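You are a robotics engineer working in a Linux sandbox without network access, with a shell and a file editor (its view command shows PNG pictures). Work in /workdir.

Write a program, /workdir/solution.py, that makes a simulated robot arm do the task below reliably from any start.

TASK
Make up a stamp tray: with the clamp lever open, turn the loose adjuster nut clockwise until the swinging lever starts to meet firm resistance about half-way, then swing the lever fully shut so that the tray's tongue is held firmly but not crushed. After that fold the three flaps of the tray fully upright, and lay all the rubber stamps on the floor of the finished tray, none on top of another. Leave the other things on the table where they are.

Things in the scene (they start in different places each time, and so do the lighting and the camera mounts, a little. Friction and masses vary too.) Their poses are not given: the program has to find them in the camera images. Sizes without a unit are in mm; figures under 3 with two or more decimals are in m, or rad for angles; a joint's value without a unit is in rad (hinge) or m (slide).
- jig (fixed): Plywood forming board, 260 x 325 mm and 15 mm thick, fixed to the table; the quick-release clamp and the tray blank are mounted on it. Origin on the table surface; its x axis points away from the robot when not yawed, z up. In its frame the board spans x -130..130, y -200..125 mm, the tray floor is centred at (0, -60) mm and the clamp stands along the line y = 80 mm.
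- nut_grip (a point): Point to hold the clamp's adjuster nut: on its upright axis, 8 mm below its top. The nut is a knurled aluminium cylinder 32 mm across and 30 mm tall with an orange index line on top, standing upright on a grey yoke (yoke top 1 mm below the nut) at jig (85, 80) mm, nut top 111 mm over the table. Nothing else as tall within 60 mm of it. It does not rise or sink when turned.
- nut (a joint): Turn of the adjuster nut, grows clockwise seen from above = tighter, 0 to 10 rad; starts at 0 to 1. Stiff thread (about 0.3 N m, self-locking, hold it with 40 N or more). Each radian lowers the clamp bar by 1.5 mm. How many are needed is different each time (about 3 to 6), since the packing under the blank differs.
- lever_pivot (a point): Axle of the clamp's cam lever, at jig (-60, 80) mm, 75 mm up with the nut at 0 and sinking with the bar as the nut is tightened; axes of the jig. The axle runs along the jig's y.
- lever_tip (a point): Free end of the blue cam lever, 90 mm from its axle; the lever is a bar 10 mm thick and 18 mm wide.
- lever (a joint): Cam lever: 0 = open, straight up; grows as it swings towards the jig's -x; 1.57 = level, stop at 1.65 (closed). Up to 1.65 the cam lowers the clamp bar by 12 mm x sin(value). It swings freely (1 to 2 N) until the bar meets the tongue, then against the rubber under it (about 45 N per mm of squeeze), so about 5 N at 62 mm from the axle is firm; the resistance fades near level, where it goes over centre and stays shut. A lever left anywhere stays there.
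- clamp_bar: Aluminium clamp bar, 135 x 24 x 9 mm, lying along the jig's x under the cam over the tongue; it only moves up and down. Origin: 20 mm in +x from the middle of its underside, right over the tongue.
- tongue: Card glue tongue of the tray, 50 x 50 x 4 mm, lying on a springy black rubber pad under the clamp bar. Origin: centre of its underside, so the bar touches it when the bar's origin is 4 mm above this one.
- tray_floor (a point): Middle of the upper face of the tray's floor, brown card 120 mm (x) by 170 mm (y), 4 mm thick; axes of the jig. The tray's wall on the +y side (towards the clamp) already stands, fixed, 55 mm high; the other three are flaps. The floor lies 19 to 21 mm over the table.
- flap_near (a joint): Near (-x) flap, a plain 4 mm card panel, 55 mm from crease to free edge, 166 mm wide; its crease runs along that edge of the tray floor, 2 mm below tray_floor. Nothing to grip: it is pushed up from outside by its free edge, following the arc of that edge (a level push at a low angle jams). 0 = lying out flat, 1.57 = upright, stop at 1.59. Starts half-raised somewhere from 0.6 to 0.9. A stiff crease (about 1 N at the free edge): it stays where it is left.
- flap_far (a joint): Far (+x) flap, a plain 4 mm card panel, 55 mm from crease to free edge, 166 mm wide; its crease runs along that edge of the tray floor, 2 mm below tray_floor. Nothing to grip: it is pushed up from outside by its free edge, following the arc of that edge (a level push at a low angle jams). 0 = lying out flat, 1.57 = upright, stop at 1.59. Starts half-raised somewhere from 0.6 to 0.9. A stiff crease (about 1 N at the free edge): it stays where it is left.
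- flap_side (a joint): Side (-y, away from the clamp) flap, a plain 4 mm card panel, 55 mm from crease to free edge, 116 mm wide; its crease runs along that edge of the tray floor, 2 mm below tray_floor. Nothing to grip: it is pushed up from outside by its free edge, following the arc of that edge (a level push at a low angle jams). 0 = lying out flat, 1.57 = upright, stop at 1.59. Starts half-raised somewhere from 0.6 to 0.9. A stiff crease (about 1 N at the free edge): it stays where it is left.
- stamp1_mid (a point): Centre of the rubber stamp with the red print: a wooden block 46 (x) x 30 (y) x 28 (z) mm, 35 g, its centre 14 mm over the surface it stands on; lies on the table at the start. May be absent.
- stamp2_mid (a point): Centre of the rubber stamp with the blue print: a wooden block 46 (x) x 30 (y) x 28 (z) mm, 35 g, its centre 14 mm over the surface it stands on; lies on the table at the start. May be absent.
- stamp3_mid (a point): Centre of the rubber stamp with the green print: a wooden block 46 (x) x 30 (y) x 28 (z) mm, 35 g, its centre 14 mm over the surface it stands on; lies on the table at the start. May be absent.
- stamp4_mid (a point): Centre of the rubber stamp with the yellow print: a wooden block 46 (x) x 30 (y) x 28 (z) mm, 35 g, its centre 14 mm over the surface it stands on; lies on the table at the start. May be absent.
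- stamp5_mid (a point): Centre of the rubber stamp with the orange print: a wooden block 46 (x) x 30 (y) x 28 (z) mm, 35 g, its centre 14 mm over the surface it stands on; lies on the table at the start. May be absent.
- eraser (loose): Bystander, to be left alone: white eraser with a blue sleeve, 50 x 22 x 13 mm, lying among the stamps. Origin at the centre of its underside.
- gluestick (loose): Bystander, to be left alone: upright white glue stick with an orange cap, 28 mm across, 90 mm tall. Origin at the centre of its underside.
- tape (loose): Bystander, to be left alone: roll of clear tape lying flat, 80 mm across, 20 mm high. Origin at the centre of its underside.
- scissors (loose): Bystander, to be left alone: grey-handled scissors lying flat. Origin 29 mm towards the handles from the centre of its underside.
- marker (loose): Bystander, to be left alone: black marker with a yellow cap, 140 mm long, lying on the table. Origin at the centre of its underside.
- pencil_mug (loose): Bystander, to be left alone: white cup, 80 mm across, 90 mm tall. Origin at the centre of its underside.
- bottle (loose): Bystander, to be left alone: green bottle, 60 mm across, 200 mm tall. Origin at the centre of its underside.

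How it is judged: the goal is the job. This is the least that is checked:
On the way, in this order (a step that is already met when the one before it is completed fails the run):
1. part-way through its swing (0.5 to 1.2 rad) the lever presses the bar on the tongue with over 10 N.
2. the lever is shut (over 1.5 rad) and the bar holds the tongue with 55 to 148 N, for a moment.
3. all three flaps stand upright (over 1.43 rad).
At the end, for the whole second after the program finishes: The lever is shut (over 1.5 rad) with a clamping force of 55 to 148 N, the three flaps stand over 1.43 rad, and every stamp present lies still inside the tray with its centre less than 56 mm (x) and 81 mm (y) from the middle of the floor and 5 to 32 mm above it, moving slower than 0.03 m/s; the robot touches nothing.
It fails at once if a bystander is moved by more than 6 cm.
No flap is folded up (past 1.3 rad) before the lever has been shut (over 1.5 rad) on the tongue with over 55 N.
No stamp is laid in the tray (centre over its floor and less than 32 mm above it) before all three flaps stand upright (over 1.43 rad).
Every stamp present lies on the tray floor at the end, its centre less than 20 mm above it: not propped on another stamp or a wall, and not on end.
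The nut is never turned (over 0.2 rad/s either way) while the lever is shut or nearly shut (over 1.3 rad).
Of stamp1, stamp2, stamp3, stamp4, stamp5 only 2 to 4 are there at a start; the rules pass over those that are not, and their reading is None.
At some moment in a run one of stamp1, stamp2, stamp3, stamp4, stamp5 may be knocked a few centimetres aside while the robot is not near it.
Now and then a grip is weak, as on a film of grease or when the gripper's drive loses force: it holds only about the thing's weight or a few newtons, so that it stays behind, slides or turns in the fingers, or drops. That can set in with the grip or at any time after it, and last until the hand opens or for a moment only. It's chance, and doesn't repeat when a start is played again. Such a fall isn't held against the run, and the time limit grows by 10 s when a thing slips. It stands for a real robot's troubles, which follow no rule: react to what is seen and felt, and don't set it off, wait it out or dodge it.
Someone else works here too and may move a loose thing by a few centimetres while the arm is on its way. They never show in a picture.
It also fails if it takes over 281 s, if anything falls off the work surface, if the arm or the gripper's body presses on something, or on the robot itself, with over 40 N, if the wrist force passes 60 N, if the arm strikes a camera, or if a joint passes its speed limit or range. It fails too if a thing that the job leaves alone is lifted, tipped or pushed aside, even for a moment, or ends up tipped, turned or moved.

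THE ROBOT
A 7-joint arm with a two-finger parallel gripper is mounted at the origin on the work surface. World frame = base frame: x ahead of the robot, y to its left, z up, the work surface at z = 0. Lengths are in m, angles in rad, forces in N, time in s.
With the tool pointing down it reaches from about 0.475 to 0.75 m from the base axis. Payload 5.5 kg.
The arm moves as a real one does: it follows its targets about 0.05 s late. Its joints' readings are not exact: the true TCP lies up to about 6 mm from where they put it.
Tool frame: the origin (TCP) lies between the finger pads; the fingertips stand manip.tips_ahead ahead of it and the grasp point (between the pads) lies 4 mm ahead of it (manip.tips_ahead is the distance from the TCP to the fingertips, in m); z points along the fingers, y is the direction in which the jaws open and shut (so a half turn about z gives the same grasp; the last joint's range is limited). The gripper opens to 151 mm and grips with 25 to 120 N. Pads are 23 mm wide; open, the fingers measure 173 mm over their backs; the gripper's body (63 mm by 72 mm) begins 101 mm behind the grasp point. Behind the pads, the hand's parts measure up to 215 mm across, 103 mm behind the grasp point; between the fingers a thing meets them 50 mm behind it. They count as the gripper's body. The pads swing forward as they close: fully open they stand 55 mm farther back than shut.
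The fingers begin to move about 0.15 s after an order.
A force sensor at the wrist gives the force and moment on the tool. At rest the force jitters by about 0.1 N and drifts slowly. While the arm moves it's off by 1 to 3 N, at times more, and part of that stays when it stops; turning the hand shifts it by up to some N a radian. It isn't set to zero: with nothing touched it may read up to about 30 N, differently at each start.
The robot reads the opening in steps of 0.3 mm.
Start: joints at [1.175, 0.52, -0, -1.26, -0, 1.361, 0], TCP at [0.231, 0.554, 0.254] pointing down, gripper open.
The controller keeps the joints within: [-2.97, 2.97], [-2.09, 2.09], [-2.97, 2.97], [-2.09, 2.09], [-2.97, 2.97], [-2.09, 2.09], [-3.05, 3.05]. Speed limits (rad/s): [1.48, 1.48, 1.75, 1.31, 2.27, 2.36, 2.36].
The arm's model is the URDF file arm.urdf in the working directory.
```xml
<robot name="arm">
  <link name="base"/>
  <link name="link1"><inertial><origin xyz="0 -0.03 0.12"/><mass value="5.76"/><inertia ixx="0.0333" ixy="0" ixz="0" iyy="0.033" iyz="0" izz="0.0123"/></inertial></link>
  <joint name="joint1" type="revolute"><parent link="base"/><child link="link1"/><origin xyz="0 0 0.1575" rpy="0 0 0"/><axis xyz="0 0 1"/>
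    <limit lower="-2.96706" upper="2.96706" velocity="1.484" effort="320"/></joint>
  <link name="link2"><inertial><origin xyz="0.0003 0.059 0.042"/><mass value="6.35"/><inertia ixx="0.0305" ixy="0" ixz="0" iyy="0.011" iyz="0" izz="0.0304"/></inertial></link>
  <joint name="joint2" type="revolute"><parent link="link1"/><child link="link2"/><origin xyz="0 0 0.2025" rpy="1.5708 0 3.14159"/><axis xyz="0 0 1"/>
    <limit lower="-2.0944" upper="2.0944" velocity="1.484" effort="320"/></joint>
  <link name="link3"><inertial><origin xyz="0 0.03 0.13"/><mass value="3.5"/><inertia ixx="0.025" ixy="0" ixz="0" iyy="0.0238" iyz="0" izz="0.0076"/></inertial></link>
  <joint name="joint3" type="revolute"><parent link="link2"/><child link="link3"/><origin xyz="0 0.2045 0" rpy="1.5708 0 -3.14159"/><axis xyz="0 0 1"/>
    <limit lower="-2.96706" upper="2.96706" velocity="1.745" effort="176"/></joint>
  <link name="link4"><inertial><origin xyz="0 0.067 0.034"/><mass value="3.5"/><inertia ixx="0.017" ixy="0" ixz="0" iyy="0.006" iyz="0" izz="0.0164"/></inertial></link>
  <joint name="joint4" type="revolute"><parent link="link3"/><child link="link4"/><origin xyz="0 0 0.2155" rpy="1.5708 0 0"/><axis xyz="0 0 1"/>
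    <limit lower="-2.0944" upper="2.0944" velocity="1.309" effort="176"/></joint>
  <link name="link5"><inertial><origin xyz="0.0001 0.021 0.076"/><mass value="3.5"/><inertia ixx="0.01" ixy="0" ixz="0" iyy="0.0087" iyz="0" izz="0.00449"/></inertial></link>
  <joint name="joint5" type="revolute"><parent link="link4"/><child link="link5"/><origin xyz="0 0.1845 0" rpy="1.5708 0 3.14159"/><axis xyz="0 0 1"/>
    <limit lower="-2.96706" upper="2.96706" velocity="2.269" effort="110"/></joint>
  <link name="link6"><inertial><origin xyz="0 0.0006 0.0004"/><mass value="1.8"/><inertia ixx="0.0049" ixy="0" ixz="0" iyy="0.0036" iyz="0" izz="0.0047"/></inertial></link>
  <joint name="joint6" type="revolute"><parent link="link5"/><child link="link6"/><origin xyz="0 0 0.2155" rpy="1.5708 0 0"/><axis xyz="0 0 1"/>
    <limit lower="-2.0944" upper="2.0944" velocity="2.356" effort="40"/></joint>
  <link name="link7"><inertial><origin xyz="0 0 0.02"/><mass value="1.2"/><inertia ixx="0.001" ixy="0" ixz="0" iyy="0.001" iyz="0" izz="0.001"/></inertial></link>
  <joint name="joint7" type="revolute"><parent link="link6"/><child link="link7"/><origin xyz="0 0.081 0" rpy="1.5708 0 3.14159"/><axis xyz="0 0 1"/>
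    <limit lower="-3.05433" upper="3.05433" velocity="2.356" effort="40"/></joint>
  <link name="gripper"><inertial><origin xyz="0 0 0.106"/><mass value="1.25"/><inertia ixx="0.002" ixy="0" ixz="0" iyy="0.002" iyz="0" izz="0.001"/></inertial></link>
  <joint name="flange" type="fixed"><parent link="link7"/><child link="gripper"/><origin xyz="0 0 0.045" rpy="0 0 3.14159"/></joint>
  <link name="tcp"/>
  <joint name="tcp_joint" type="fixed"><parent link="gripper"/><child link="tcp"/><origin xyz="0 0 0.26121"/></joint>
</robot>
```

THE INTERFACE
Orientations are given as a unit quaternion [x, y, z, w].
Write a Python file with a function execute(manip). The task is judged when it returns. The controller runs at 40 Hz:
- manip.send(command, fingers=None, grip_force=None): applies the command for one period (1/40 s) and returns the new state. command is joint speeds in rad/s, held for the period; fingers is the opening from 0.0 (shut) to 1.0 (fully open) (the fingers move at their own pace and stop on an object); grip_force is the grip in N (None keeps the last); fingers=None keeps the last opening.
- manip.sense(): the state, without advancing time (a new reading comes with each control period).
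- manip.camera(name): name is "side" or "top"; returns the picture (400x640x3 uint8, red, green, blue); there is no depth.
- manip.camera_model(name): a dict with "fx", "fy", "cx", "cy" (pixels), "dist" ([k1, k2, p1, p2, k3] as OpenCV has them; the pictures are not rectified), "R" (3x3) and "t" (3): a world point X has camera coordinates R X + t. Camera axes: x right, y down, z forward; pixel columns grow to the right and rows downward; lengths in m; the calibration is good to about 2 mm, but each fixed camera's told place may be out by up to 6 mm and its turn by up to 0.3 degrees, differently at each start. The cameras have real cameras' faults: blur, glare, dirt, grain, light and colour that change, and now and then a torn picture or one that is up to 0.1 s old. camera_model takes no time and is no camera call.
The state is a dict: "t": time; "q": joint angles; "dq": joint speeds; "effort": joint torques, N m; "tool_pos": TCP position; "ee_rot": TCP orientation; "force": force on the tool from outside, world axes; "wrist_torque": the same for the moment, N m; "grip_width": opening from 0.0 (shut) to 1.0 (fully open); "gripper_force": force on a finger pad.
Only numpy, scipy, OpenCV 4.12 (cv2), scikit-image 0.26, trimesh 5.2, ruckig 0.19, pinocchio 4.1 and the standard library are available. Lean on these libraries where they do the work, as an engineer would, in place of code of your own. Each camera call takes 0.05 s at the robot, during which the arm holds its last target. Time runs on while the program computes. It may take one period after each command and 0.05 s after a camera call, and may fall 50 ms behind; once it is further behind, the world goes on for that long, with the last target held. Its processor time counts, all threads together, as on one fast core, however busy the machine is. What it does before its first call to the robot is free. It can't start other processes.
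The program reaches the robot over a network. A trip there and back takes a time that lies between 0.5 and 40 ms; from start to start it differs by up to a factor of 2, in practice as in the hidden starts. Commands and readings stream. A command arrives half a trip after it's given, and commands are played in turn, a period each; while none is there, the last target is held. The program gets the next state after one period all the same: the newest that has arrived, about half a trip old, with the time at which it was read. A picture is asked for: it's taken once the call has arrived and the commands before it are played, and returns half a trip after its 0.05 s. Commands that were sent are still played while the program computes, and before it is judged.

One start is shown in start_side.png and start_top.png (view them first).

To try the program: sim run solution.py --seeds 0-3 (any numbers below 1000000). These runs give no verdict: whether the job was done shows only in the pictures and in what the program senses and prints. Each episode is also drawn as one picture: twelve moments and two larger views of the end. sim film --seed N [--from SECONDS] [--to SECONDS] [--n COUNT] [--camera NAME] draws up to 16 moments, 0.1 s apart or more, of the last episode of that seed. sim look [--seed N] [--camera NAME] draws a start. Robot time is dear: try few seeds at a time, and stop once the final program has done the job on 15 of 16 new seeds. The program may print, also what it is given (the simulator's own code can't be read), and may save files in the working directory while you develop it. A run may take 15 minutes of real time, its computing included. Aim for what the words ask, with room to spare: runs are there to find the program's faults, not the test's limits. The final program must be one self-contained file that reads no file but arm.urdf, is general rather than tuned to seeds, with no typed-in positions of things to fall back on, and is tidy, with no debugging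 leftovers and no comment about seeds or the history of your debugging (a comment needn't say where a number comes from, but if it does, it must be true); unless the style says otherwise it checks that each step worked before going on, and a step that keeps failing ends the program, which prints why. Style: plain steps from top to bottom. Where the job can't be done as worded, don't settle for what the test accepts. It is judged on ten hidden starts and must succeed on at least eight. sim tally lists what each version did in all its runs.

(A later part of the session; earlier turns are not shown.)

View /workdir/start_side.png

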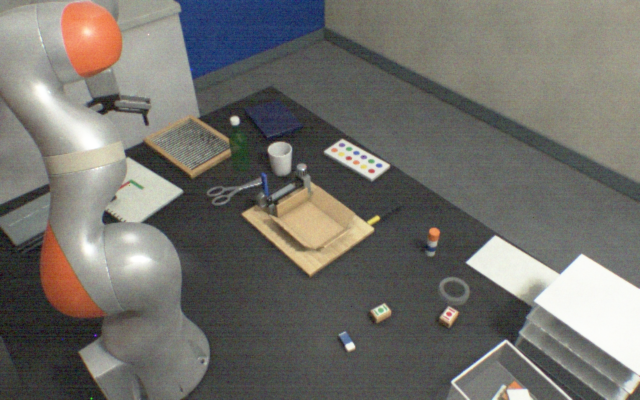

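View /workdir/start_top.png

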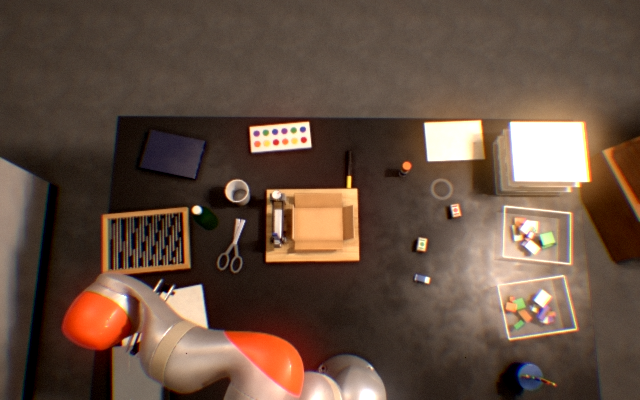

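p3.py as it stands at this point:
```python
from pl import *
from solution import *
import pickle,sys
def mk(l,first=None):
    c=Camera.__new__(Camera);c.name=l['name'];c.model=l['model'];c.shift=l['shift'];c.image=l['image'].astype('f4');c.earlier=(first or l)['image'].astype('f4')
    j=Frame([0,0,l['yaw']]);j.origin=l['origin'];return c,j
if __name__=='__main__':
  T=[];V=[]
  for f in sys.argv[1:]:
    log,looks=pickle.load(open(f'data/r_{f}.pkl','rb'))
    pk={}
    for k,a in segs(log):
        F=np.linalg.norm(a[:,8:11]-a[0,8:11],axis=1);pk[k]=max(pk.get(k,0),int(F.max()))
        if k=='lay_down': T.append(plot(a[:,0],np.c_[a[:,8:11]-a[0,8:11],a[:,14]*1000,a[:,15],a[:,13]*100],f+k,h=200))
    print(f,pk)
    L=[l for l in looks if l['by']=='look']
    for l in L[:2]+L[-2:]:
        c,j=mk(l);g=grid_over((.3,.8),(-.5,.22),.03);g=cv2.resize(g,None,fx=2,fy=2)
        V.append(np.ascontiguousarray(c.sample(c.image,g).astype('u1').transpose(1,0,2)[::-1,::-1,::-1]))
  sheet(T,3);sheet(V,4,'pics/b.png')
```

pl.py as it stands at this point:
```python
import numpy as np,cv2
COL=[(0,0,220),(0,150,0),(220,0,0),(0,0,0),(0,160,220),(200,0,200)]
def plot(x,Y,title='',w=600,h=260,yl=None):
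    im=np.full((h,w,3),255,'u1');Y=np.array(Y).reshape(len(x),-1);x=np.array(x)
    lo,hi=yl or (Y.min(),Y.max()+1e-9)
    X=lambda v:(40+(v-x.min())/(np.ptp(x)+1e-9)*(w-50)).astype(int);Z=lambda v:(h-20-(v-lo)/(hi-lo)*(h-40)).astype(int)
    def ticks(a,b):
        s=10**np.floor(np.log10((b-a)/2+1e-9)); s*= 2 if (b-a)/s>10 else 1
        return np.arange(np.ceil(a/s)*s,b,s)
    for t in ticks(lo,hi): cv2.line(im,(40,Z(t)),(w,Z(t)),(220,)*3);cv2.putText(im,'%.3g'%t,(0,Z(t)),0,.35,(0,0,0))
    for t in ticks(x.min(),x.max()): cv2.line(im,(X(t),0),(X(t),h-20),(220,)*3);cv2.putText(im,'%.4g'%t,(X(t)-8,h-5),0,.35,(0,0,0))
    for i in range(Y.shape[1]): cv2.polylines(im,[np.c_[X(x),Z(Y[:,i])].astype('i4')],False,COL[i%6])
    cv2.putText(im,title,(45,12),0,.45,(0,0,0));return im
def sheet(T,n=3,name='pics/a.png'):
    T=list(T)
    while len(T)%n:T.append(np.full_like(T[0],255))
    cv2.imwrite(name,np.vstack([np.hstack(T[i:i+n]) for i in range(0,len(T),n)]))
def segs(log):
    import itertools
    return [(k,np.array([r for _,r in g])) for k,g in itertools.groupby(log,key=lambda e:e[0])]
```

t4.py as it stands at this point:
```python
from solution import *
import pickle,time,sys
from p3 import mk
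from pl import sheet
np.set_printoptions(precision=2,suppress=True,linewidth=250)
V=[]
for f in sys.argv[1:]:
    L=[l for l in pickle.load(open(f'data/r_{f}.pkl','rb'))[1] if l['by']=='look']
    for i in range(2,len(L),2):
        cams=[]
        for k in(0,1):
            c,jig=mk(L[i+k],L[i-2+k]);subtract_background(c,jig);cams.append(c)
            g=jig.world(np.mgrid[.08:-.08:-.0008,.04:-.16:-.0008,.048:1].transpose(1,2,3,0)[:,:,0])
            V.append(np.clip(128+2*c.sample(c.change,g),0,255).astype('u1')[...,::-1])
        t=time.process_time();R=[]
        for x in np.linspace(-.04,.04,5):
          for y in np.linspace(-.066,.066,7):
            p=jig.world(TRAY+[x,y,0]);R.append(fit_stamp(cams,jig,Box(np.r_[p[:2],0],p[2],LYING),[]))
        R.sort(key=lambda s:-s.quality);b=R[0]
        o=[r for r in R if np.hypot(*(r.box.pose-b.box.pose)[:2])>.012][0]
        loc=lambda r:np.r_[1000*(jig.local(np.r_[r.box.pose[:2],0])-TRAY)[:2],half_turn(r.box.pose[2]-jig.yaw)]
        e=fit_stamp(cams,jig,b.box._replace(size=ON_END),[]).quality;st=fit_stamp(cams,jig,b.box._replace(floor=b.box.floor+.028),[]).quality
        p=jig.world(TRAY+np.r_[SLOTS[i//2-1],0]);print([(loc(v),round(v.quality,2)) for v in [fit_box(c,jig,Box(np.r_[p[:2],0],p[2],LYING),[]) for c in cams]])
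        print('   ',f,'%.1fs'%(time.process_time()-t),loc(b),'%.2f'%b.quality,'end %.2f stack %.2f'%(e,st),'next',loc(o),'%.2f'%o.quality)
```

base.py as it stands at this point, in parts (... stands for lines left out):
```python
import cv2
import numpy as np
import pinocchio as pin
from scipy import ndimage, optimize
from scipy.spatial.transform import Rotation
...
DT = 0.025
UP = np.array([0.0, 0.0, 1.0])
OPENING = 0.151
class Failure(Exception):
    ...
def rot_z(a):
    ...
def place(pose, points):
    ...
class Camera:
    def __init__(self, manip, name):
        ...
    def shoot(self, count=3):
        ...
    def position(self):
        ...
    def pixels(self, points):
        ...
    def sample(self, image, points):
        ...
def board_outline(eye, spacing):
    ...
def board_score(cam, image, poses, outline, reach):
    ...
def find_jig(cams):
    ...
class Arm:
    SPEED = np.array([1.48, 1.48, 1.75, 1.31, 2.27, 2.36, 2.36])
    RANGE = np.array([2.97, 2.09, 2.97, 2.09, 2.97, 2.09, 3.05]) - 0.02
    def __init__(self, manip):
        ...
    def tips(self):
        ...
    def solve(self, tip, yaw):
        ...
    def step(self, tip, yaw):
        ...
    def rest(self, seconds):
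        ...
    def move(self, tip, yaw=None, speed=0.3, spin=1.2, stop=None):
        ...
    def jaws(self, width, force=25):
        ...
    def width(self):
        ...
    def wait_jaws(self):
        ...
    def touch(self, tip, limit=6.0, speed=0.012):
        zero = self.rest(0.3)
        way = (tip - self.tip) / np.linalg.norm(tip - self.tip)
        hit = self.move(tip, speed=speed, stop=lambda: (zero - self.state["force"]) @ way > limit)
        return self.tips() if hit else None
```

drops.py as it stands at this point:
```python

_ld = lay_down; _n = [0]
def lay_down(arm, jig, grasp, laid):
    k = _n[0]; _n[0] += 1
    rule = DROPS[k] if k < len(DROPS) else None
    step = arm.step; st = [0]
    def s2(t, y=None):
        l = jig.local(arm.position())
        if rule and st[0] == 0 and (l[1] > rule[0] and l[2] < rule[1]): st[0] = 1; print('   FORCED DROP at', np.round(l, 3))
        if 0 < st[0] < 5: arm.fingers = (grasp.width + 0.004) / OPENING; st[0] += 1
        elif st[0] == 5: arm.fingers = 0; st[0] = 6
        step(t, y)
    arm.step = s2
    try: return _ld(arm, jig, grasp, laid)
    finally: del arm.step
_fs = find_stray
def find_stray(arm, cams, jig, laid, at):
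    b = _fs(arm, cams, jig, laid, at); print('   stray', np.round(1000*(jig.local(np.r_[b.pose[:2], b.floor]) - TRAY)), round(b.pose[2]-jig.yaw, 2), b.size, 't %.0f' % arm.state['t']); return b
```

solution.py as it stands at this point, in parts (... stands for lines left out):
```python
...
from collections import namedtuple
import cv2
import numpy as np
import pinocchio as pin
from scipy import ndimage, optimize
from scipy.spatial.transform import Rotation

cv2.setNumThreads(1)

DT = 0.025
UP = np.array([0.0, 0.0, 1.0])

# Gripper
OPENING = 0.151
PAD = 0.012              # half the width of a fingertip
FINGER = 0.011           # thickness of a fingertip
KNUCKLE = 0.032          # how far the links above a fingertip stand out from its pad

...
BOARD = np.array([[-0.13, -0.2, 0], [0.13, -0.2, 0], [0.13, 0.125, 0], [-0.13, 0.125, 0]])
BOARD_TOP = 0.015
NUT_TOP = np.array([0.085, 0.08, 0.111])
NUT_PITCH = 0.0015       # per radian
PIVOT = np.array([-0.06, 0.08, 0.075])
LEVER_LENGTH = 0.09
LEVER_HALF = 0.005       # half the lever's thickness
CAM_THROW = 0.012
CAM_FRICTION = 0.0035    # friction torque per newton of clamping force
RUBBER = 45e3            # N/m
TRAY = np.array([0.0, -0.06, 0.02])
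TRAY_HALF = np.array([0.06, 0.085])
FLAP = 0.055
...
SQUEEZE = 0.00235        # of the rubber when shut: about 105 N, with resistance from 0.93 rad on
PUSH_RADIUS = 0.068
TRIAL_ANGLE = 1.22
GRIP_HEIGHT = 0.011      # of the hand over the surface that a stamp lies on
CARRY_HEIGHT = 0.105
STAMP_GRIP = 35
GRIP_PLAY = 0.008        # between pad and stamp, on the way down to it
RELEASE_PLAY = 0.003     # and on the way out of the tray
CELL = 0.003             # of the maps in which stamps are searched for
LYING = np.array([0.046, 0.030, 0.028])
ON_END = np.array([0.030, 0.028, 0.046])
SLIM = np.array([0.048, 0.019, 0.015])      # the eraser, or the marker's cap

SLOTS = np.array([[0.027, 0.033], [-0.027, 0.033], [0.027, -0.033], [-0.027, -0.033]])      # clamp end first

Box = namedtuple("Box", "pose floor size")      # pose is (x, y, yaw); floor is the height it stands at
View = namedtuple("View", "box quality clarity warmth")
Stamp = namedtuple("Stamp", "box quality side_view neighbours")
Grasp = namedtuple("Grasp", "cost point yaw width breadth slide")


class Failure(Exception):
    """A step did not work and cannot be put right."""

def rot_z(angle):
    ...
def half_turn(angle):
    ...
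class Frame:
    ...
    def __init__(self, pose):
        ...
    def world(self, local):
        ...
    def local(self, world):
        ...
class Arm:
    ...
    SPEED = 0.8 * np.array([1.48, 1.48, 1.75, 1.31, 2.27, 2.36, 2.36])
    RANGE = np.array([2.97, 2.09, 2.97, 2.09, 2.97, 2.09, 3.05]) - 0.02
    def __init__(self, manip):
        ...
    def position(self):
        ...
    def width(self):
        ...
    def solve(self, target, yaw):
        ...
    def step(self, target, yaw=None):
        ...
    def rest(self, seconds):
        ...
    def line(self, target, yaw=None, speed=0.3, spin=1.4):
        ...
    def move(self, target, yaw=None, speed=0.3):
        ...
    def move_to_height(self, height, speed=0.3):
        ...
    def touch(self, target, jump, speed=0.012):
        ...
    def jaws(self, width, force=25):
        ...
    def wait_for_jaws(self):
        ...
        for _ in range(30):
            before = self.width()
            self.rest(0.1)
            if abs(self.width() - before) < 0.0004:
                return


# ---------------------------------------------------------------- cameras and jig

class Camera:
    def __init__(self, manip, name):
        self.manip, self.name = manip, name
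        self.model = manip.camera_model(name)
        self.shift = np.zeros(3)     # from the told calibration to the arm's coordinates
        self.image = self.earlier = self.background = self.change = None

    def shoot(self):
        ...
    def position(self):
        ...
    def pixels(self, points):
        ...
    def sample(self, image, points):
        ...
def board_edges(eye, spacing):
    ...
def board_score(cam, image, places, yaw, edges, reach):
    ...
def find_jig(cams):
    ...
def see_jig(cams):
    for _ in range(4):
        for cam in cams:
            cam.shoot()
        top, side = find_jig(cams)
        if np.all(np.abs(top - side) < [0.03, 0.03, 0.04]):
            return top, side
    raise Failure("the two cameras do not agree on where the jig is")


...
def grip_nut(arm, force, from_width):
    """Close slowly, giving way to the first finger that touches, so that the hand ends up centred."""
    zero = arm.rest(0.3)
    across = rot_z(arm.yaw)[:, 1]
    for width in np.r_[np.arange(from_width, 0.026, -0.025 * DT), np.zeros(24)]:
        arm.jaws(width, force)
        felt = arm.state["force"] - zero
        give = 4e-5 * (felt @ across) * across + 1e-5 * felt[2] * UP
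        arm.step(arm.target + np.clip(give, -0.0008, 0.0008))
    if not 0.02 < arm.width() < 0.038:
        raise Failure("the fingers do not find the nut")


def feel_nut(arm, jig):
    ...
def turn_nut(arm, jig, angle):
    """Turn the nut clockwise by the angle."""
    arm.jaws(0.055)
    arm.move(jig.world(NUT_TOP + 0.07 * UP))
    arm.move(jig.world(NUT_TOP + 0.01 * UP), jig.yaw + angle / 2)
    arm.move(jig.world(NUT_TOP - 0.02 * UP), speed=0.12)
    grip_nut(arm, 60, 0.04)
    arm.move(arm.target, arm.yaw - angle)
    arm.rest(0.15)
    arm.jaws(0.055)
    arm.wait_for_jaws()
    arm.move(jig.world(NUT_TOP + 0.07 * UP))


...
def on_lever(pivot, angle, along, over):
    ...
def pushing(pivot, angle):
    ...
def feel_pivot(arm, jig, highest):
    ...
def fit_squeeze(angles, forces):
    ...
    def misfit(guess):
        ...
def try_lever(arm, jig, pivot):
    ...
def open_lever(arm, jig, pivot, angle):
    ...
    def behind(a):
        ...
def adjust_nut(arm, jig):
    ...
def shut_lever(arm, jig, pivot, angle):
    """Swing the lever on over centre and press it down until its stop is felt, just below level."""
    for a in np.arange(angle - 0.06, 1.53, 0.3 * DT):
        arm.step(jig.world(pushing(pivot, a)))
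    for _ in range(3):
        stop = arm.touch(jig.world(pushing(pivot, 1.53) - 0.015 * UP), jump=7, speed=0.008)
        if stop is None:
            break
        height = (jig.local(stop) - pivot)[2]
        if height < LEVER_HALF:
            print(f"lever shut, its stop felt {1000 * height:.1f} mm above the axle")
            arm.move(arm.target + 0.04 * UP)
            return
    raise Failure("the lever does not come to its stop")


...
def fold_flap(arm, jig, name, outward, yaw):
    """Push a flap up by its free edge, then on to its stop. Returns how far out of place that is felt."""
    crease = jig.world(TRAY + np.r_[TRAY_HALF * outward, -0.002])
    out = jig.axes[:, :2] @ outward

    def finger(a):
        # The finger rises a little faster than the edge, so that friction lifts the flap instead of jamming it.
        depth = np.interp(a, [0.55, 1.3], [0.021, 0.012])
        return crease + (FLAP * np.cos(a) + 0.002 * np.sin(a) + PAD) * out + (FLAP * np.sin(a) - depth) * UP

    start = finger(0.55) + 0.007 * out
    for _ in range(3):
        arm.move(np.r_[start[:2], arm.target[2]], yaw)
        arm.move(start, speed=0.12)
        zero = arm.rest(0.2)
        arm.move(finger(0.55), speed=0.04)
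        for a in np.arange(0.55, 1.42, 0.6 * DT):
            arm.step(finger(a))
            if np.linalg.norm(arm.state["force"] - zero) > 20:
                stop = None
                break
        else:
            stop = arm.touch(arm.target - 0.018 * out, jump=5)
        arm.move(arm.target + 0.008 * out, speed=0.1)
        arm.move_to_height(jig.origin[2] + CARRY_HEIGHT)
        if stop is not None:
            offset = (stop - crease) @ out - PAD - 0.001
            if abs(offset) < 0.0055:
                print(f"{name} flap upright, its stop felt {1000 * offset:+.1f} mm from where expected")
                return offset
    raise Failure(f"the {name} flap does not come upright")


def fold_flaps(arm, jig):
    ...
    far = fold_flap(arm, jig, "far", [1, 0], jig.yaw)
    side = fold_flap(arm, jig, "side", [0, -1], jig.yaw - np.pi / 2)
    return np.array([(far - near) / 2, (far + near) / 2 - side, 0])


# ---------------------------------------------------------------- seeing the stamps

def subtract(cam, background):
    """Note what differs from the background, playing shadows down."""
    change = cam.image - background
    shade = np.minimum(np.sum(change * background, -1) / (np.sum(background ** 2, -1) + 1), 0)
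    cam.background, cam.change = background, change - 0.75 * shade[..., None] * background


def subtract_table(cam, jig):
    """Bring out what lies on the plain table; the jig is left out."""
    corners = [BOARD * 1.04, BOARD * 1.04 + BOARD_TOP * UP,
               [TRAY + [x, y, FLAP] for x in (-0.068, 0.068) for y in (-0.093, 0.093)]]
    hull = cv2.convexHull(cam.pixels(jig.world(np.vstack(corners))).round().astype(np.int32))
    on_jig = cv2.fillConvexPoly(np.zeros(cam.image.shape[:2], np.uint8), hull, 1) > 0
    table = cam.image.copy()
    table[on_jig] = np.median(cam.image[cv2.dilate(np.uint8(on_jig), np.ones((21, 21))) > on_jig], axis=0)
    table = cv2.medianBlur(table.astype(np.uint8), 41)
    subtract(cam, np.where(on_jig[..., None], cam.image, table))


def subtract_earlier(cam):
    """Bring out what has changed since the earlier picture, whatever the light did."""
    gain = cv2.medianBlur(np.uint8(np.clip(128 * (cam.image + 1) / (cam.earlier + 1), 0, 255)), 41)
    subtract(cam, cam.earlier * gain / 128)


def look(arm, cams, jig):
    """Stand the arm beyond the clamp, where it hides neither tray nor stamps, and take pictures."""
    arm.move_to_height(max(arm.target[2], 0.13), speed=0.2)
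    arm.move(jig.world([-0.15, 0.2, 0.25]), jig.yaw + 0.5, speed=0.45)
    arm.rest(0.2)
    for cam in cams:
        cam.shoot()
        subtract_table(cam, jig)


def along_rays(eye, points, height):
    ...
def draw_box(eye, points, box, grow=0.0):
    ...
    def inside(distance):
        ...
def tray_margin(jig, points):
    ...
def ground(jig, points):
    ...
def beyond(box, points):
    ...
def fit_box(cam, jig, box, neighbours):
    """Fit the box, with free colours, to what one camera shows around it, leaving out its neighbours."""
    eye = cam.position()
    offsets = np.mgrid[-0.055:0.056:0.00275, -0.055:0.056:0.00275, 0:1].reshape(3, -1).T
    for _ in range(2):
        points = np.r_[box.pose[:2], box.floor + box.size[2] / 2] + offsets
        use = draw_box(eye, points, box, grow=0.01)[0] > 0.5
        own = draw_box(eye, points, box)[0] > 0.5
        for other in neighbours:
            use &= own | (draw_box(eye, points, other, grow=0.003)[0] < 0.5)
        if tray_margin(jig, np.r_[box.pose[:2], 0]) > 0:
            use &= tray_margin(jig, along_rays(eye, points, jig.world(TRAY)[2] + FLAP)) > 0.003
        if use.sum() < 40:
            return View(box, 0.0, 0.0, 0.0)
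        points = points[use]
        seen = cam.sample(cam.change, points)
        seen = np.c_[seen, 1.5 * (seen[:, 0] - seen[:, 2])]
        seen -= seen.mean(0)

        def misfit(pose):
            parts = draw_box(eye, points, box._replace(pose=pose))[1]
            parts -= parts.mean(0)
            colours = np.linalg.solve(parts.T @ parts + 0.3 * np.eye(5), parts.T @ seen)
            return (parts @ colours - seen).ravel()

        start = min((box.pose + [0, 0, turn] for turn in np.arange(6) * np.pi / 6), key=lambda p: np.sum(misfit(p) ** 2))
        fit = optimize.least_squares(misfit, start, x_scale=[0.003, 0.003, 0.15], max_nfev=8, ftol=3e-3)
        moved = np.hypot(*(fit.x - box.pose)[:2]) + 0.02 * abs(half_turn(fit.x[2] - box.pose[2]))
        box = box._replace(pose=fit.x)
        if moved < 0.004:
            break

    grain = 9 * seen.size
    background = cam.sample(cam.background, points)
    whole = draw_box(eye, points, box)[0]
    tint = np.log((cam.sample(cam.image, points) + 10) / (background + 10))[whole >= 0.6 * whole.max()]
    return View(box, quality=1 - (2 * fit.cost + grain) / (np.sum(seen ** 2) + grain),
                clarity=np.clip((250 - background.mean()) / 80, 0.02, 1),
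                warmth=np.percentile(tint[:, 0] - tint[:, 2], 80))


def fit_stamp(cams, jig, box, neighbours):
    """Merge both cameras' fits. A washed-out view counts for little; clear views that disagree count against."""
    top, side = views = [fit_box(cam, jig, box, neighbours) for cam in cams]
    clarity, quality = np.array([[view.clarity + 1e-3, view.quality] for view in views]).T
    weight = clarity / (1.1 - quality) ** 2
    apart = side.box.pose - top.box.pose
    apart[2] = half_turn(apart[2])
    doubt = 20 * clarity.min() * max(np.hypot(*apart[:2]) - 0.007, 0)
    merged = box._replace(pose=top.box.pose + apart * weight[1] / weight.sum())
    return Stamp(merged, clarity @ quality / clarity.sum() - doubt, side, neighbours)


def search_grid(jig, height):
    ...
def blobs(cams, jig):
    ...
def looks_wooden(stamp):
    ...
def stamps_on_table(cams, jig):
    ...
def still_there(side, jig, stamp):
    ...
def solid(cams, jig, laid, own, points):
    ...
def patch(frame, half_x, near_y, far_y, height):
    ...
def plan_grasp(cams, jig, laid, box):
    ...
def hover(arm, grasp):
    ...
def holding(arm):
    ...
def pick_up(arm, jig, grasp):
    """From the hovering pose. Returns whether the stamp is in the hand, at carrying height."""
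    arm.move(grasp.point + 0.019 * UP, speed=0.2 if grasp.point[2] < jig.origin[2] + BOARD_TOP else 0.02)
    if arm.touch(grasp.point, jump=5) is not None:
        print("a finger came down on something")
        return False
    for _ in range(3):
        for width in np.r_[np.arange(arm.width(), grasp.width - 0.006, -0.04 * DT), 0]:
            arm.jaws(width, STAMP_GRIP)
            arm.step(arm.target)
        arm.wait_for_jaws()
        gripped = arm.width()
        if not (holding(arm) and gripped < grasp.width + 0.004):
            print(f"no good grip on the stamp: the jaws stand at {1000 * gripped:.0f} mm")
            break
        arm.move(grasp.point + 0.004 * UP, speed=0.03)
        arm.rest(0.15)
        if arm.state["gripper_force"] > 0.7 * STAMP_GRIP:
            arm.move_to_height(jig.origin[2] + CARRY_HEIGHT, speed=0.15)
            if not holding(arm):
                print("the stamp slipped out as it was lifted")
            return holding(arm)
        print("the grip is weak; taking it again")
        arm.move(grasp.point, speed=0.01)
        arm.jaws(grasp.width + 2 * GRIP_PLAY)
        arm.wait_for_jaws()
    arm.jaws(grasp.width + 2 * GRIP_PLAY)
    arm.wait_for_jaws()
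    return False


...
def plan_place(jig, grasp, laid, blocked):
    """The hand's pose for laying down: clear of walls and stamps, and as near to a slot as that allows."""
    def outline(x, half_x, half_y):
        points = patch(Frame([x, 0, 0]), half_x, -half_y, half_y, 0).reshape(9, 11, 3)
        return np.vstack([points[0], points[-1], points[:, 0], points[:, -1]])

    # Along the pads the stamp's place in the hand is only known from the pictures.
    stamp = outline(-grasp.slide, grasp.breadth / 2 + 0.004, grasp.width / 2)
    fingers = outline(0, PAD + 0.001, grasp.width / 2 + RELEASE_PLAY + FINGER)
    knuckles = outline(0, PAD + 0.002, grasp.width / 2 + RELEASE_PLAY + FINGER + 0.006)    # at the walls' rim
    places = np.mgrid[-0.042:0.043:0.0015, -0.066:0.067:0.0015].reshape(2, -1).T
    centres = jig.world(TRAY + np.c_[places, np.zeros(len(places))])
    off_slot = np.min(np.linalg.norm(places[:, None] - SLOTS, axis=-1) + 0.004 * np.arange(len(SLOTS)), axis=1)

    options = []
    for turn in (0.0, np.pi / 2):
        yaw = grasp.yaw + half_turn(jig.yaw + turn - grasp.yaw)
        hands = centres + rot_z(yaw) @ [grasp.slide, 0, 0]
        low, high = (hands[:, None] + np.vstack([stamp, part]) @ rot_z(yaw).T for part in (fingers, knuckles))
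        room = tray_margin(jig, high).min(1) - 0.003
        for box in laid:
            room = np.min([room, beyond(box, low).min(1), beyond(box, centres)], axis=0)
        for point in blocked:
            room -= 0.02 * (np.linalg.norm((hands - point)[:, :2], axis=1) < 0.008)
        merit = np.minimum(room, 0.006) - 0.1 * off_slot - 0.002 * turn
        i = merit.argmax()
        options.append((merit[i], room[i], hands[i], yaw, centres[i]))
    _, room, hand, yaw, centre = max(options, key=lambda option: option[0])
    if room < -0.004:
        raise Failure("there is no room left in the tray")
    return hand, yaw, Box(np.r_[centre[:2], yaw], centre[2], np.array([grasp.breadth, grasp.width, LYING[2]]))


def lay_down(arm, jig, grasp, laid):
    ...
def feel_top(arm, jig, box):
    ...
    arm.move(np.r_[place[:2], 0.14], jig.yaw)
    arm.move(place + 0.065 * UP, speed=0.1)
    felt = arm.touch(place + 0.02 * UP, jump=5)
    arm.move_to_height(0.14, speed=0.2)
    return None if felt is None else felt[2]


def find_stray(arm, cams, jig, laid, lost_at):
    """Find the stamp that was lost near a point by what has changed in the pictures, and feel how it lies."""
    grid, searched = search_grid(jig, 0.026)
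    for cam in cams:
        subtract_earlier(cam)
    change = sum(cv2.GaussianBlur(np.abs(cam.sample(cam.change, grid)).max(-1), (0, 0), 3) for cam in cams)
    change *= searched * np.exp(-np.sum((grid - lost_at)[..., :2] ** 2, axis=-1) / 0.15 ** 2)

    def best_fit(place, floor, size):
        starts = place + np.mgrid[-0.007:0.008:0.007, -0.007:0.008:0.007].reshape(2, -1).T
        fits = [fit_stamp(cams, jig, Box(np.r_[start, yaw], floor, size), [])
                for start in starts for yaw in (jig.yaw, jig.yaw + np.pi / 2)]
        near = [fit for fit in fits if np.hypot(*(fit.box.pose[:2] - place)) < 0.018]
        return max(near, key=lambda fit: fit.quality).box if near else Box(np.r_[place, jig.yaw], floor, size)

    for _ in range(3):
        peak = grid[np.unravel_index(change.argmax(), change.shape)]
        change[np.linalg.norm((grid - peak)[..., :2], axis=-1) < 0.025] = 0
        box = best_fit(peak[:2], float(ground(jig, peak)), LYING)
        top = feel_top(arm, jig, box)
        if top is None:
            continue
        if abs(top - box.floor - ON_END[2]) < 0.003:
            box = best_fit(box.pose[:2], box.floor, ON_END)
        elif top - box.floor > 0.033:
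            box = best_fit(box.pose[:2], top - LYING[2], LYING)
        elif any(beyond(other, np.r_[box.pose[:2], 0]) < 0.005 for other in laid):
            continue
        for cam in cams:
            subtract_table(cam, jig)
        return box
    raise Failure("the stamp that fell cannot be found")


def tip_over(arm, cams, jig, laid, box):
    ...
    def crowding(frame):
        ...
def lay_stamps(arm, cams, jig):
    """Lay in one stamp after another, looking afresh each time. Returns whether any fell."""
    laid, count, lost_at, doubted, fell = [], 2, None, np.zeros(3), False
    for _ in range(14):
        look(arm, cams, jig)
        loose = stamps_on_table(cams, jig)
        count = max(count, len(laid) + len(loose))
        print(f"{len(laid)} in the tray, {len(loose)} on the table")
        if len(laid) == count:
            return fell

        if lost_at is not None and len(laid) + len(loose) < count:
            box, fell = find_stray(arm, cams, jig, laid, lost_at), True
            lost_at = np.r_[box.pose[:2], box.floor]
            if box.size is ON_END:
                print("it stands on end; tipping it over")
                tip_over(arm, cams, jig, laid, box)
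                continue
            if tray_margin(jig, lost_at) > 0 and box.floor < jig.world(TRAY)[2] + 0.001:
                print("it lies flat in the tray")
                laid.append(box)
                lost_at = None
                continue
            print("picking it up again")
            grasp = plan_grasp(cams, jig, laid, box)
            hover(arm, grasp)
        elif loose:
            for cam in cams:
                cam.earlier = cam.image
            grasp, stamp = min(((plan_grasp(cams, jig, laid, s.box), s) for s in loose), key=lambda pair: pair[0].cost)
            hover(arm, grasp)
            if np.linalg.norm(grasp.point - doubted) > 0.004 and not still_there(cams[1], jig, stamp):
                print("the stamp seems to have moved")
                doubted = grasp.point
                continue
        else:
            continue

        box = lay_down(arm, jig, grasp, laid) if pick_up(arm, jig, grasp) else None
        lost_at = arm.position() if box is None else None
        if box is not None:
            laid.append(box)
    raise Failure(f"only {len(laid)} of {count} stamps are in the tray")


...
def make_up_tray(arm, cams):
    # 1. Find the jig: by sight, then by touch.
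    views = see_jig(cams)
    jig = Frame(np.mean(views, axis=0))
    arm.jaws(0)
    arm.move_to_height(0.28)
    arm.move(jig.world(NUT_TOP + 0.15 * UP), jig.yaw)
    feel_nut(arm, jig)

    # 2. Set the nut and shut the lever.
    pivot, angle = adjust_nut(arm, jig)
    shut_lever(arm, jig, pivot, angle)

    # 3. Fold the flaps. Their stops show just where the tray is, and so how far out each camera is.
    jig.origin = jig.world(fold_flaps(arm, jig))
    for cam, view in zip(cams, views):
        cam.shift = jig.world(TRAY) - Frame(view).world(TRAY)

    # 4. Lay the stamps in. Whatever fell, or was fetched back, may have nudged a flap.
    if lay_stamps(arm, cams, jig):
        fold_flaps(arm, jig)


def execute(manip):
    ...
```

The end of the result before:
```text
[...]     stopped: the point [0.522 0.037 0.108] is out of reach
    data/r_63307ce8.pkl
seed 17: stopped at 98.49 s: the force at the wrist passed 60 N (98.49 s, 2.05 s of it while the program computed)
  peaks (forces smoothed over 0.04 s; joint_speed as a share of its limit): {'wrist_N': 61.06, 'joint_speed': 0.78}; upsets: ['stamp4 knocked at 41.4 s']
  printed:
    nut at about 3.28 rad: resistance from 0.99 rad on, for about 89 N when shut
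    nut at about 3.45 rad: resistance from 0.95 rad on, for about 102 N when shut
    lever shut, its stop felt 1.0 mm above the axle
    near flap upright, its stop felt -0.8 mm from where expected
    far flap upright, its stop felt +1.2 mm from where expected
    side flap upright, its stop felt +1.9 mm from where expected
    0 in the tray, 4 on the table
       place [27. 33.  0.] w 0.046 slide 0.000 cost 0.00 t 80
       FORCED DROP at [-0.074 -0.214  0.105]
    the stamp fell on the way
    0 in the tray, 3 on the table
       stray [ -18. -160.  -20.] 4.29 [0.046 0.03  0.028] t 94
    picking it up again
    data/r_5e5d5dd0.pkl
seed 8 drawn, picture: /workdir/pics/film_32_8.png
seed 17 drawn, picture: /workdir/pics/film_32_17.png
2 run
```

```bash
cd /workdir; python - <<'E'
import pickle,numpy as np,os
from p3 import *
np.set_printoptions(precision=3,suppress=True,linewidth=200)
log,looks=pickle.load(open('data/r_5e5d5dd0.pkl','rb'))
c,j=mk(looks[-1])
for k,r in log[-120::6]+log[-6:]: print(k,r[0],j.local(r[1:4]),round(r[4]-j.yaw,2),r[8:11],r[14:16])
V=[]
for f in('5e5d5dd0','63307ce8'):
  L=[l for l in pickle.load(open(f'data/r_{f}.pkl','rb'))[1] if l['by']=='look']
  for l in L[-2:]:
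    c,j=mk(l);g=j.world(np.mgrid[.15:-.15:-.0006,.06:-.32:-.0006,.03:1].transpose(1,2,3,0)[:,:,0]);V.append(c.sample(c.image,g).astype('u1')[...,::-1])
sheet(V,2)
E
sim film --seed 17 --from 92 --to 98.5 --n 8 --camera side
```

View /workdir/pics/a.png

```text
pick_up 95.5 [-0.018 -0.22   0.067] -0.42 [21.863  3.06  -5.126] [0.062 0.   ]
pick_up 95.65 [-0.018 -0.22   0.039] -0.42 [22.221  4.861 -7.496] [0.062 0.   ]
pick_up 95.8 [-0.018 -0.22   0.03 ] -0.42 [21.229  3.073 -9.447] [0.062 0.   ]
pick_up 95.95 [-0.018 -0.22   0.03 ] -0.42 [22.284  3.117 -6.953] [0.062 0.   ]
pick_up 96.1 [-0.018 -0.22   0.03 ] -0.42 [22.328  2.856 -6.779] [0.062 0.   ]
pick_up 96.25 [-0.018 -0.22   0.028] -0.42 [22.167  2.953 -7.176] [0.062 0.   ]
pick_up 96.4 [-0.018 -0.22   0.026] -0.42 [22.139  2.681 -7.29 ] [0.062 0.   ]
pick_up 96.55 [-0.018 -0.22   0.024] -0.42 [21.908  2.871 -6.432] [0.062 0.   ]
pick_up 96.7 [-0.018 -0.22   0.022] -0.42 [21.721  3.392 -7.055] [0.062 0.   ]
pick_up 96.85 [-0.018 -0.22   0.021] -0.42 [21.705  3.902 -6.707] [0.062 0.   ]
pick_up 97.0 [-0.018 -0.22   0.019] -0.42 [22.174  2.93  -7.158] [0.062 0.   ]
pick_up 97.15 [-0.018 -0.22   0.017] -0.42 [22.163  3.255 -7.2  ] [0.062 0.   ]
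pick_up 97.3 [-0.018 -0.22   0.015] -0.42 [22.137  3.161 -7.263] [0.062 0.   ]
pick_up 97.45 [-0.018 -0.22   0.014] -0.42 [21.456  3.234 -6.968] [0.062 0.   ]
pick_up 97.6 [-0.018 -0.22   0.012] -0.42 [22.128  2.617 -7.452] [0.062 0.   ]
pick_up 97.75 [-0.018 -0.22   0.011] -0.42 [21.997  3.121 -7.043] [0.062 0.   ]
pick_up 97.9 [-0.018 -0.22   0.011] -0.42 [21.888  2.813 -7.091] [0.061 0.   ]
pick_up 98.05 [-0.018 -0.22   0.011] -0.42 [21.988  2.973 -7.058] [0.055 0.   ]
pick_up 98.2 [-0.018 -0.22   0.011] -0.42 [21.928  2.837 -6.987] [0.049 0.   ]
pick_up 98.35 [-0.018 -0.22   0.011] -0.42 [23.903 16.357  8.838] [0.044 7.134]
pick_up 98.35 [-0.018 -0.22   0.011] -0.42 [23.903 16.357  8.838] [0.044 7.134]
pick_up 98.375 [-0.018 -0.22   0.011] -0.42 [24.554 18.436 11.908] [0.043 8.943]
pick_up 98.4 [-0.018 -0.22   0.011] -0.42 [24.742 20.145 15.244] [ 0.042 10.409]
pick_up 98.425 [-0.018 -0.22   0.011] -0.42 [26.036 24.088 18.189] [ 0.041 11.777]
pick_up 98.45 [-0.018 -0.22   0.011] -0.42 [27.518 33.995 32.086] [ 0.039 19.954]
pick_up 98.475 [-0.018 -0.22   0.011] -0.42 [30.042 50.295 46.654] [ 0.036 27.461]
picture: /workdir/pics/part_0_17.png
```

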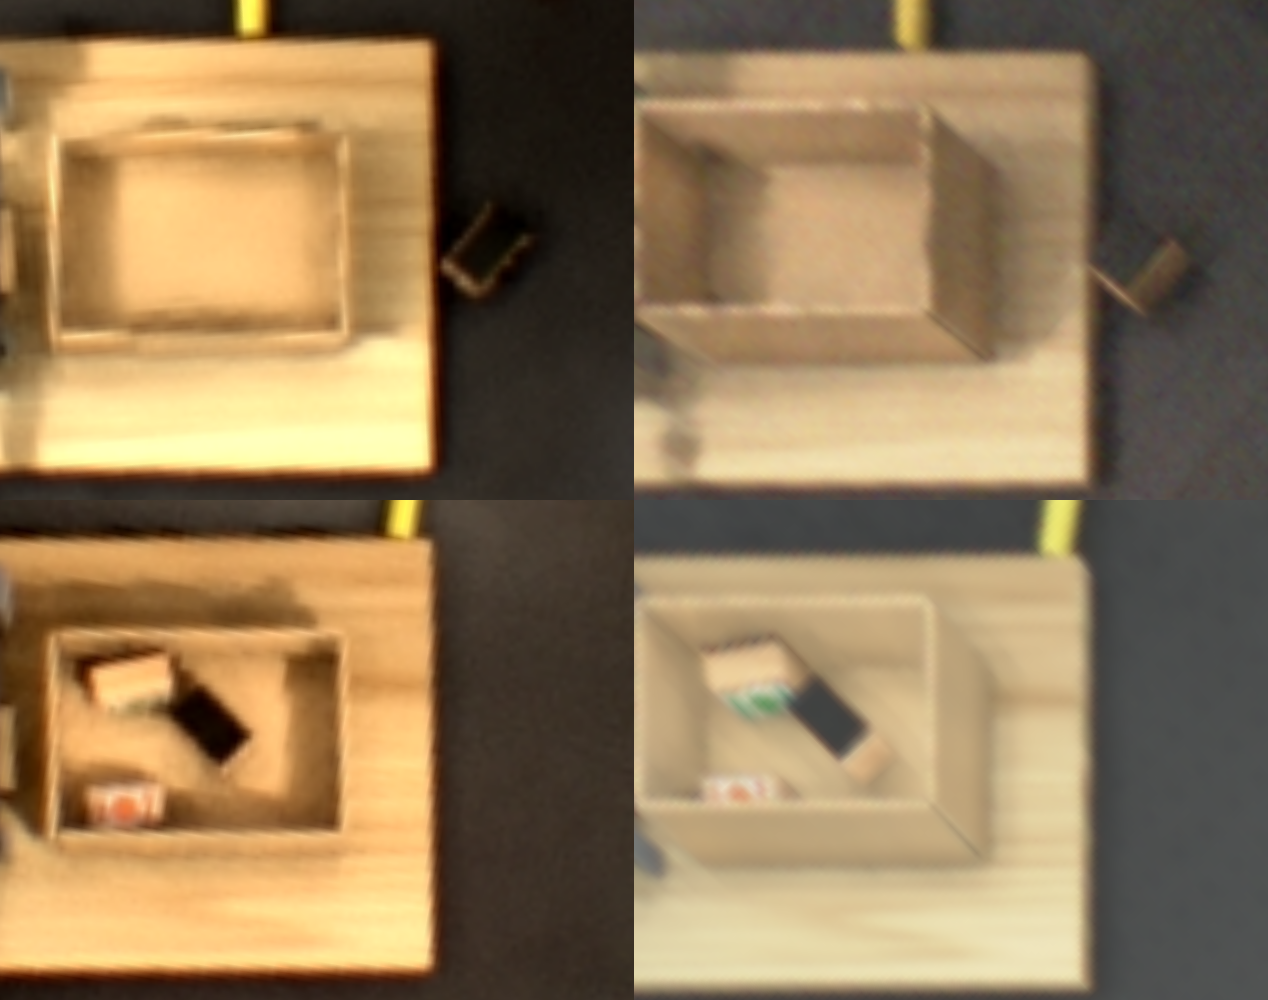

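```bash
cd /workdir; python - <<'E'
s=open('solution.py').read()
def rep(a,b):
    global s
    assert a in s,a
    s=s.replace(a,b)
def between(a,b,new):
    global s
    i=s.index(a);j=s.index(b,i);s=s[:i]+new+s[j:]
rep('''                return


# ---------------------------------------------------------------- cameras''','''                return

    def close_gently(self, start, end, force):
        """Close slowly between two widths and then grip, giving way to a finger that meets something first."""
        zero = self.rest(0.3)
        across = rot_z(self.yaw)[:, 1]
        for width in np.r_[np.arange(start, end, -0.025 * DT), np.zeros(24)]:
            self.jaws(width, force)
            felt = self.state["force"] - zero
            give = 4e-5 * (felt @ across) * across + 1e-5 * felt[2] * UP
            self.step(self.target + np.clip(give, -0.0008, 0.0008))


# ---------------------------------------------------------------- cameras''')
between('''    """Close slowly, giving way to the first finger''','    if not 0.02 <','''    """Grip the nut; the hand ends up centred on it in the direction of the jaws."""
    arm.close_gently(from_width, 0.026, force)
''')
between('        for width in np.r_[np.arange(arm.width()','        gripped =','''        arm.close_gently(arm.width(), min(grasp.width, LYING[2]) - 0.004, STAMP_GRIP)
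''')
rep("min(grasp.width, LYING[2]) - 0.004","0.024")
rep('''        for width in np.r_[np.arange(start, end, -0.025 * DT), np.zeros(24)]:
            self.jaws(width, force)
''','''        width, shut_for = start, 0.0
        while shut_for < 0.6:
            width -= 0.025 * DT
            if width < 0.02 or self.width() > width + 0.009:      # the jaws have stopped following
                width, shut_for = 0.0, shut_for + DT
            self.jaws(width, force)
''')
rep("def close_gently(self, start, end, force)","def close_gently(self, start, force)")
rep("Close slowly between two widths and then grip","Close slowly from the width given and then grip")
rep("close_gently(from_width, 0.026, force)","close_gently(from_width, force)")
rep("close_gently(arm.width(), 0.024, STAMP_GRIP)","close_gently(arm.width(), STAMP_GRIP)")
rep("grip_nut(arm, 60, 0.04)","grip_nut(arm, 60, 0.04)")
rep('''        zero = self.rest(0.3)
        across''','''        self.jaws(start, force)
        zero = self.rest(0.4)
        across''')
rep('''        arm.move(grasp.point + 0.004 * UP, speed=0.03)
''','''        arm.move(arm.target + 0.004 * UP, speed=0.03)
''')
rep("        arm.move(grasp.point, speed=0.01)\n","        arm.move(arm.target - 0.0035 * UP, speed=0.01)\n")
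rep('''        yaw = grasp.yaw + half_turn(jig.yaw + turn - grasp.yaw)
''','''        yaw = grasp.yaw + half_turn(jig.yaw + turn - grasp.yaw)
        if abs(yaw) > 2.3:       # too near the end of the last joint's range
            yaw = half_turn(yaw)
''')
rep('"box quality clarity warmth"','"box quality explained clarity warmth"')
rep('"box quality side_view neighbours"','"box quality explained side_view neighbours"')
rep("View(box, 0.0, 0.0, 0.0)","View(box, 0.0, 0.0, 0.0, 0.0)")
between("    grain = 9","    background = cam.sample","""    explained = np.sum(seen ** 2) - 2 * fit.cost
    grain = 9 * seen.size
""")
rep("quality=1 - (2 * fit.cost + grain) / (np.sum(seen ** 2) + grain),","quality=explained / (np.sum(seen ** 2) + grain), explained=explained,")
rep("    return Stamp(merged, clarity @ quality / clarity.sum() - doubt, side, neighbours)","    return Stamp(merged, clarity @ quality / clarity.sum() - doubt, top.explained + side.explained, side, neighbours)")
rep('''def subtract(cam, background):
    """Note what differs from the background, playing shadows down."""''','''def subtract(cam, background, shadow_cut):
    """Note what differs from the background, leaving out a share of any mere darkening."""''')
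rep("change - 0.75 * shade","change - shadow_cut * shade")
rep("cam.image, table))","cam.image, table), shadow_cut=0.75)")
rep("cam.earlier * gain / 128)","cam.earlier * gain / 128, shadow_cut=0.4)     # a stamp's underside is black")
between("    def best_fit(","    for _ in range(3):\n        peak","")
rep('''def find_stray(arm, cams, jig, laid, lost_at):
    """Find the stamp that was lost near a point by what has changed in the pictures, and feel how it lies."""
''','''def fit_around(cams, jig, place, floor, size):
    """The box near the place that accounts best for the change in the pictures."""
    starts = place + 0.009 * np.mgrid[-2:3, -2:3].reshape(2, -1).T
    fits = [fit_stamp(cams, jig, Box(np.r_[start, jig.yaw + i * np.pi / 2], floor, size), [])
            for i, start in enumerate(starts)]
    return max(fits, key=lambda fit: fit.explained * max(fit.quality, 0.01) ** 2).box


def find_stray(arm, cams, jig, laid, lost_at):
    """Look for a stamp lost near the point by what has changed in the pictures, and feel how it lies."""
''')
s=s.replace("best_fit(","fit_around(cams, jig, ")
rep('''        for cam in cams:
            subtract_table(cam, jig)
        return box
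    raise Failure("the stamp that fell cannot be found")
''','''        break
    else:
        box = None
    for cam in cams:
        subtract_table(cam, jig)
    return box
''')
rep('''        if lost_at is not None and len(laid) + len(loose) < count:
            box, fell = find_stray(arm, cams, jig, laid, lost_at), True
''','''        missing = lost_at is not None and len(laid) + len(loose) < count
        box = find_stray(arm, cams, jig, laid, lost_at) if missing else None
        if box is not None:
            fell = True
''')
rep("    if lay_stamps(arm, cams, jig):\n","    if lay_stamps(arm, cams, jig) and arm.state[\"t\"] < TIME_LIMIT - 25:\n")
rep("DT = 0.025\n","DT = 0.025\nTIME_LIMIT = 281\n")
open('solution.py','w').write(s)
d=open('drops.py').read().replace("b = _fs(arm, cams, jig, laid, at); print","b = _fs(arm, cams, jig, laid, at); b and print");open('drops.py','w').write(d)
E
cat > t4.py <<'E'
from solution import *
import pickle,time,sys
from p3 import mk
from pl import sheet
V=[]
for f in sys.argv[1:]:
    L=[l for l in pickle.load(open(f'data/r_{f}.pkl','rb'))[1] if l['by']=='look']
    for i in range(2,len(L),2):
        cams=[]
        for k in(0,1):
            c,jig=mk(L[i+k],L[i-2+k]);subtract_earlier(c);cams.append(c)
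        t=time.process_time();grid,searched=search_grid(jig,.026)
        change = sum(cv2.GaussianBlur(np.abs(cam.sample(cam.change, grid)).max(-1), (0, 0), 3) for cam in cams)
        change*=searched*(jig.local(grid)[...,1]>-.28)
        peak = grid[np.unravel_index(change.argmax(), change.shape)]
        b=fit_around(cams,jig,peak[:2],float(ground(jig,peak)),LYING)
        g=jig.world(np.mgrid[.1:-.1:-.001,.04:-.29:-.001,b.floor+.028:1].transpose(1,2,3,0)[:,:,0])
        im=np.ascontiguousarray(cams[0].sample(cams[0].image,g).astype('u1')[...,::-1]);im[np.abs(beyond(b,g))<.0006]=(255,0,0);V.append(im)
print(time.process_time()-t);sheet(V,5)
E
export OMP_NUM_THREADS=1; python t4.py 5e5d5dd0 63307ce8 2f064993 30d3f1b3 2edaa836 2fccc752 584e423e
```

View /workdir/pics/a.png

```text
0.8567734300000005
```

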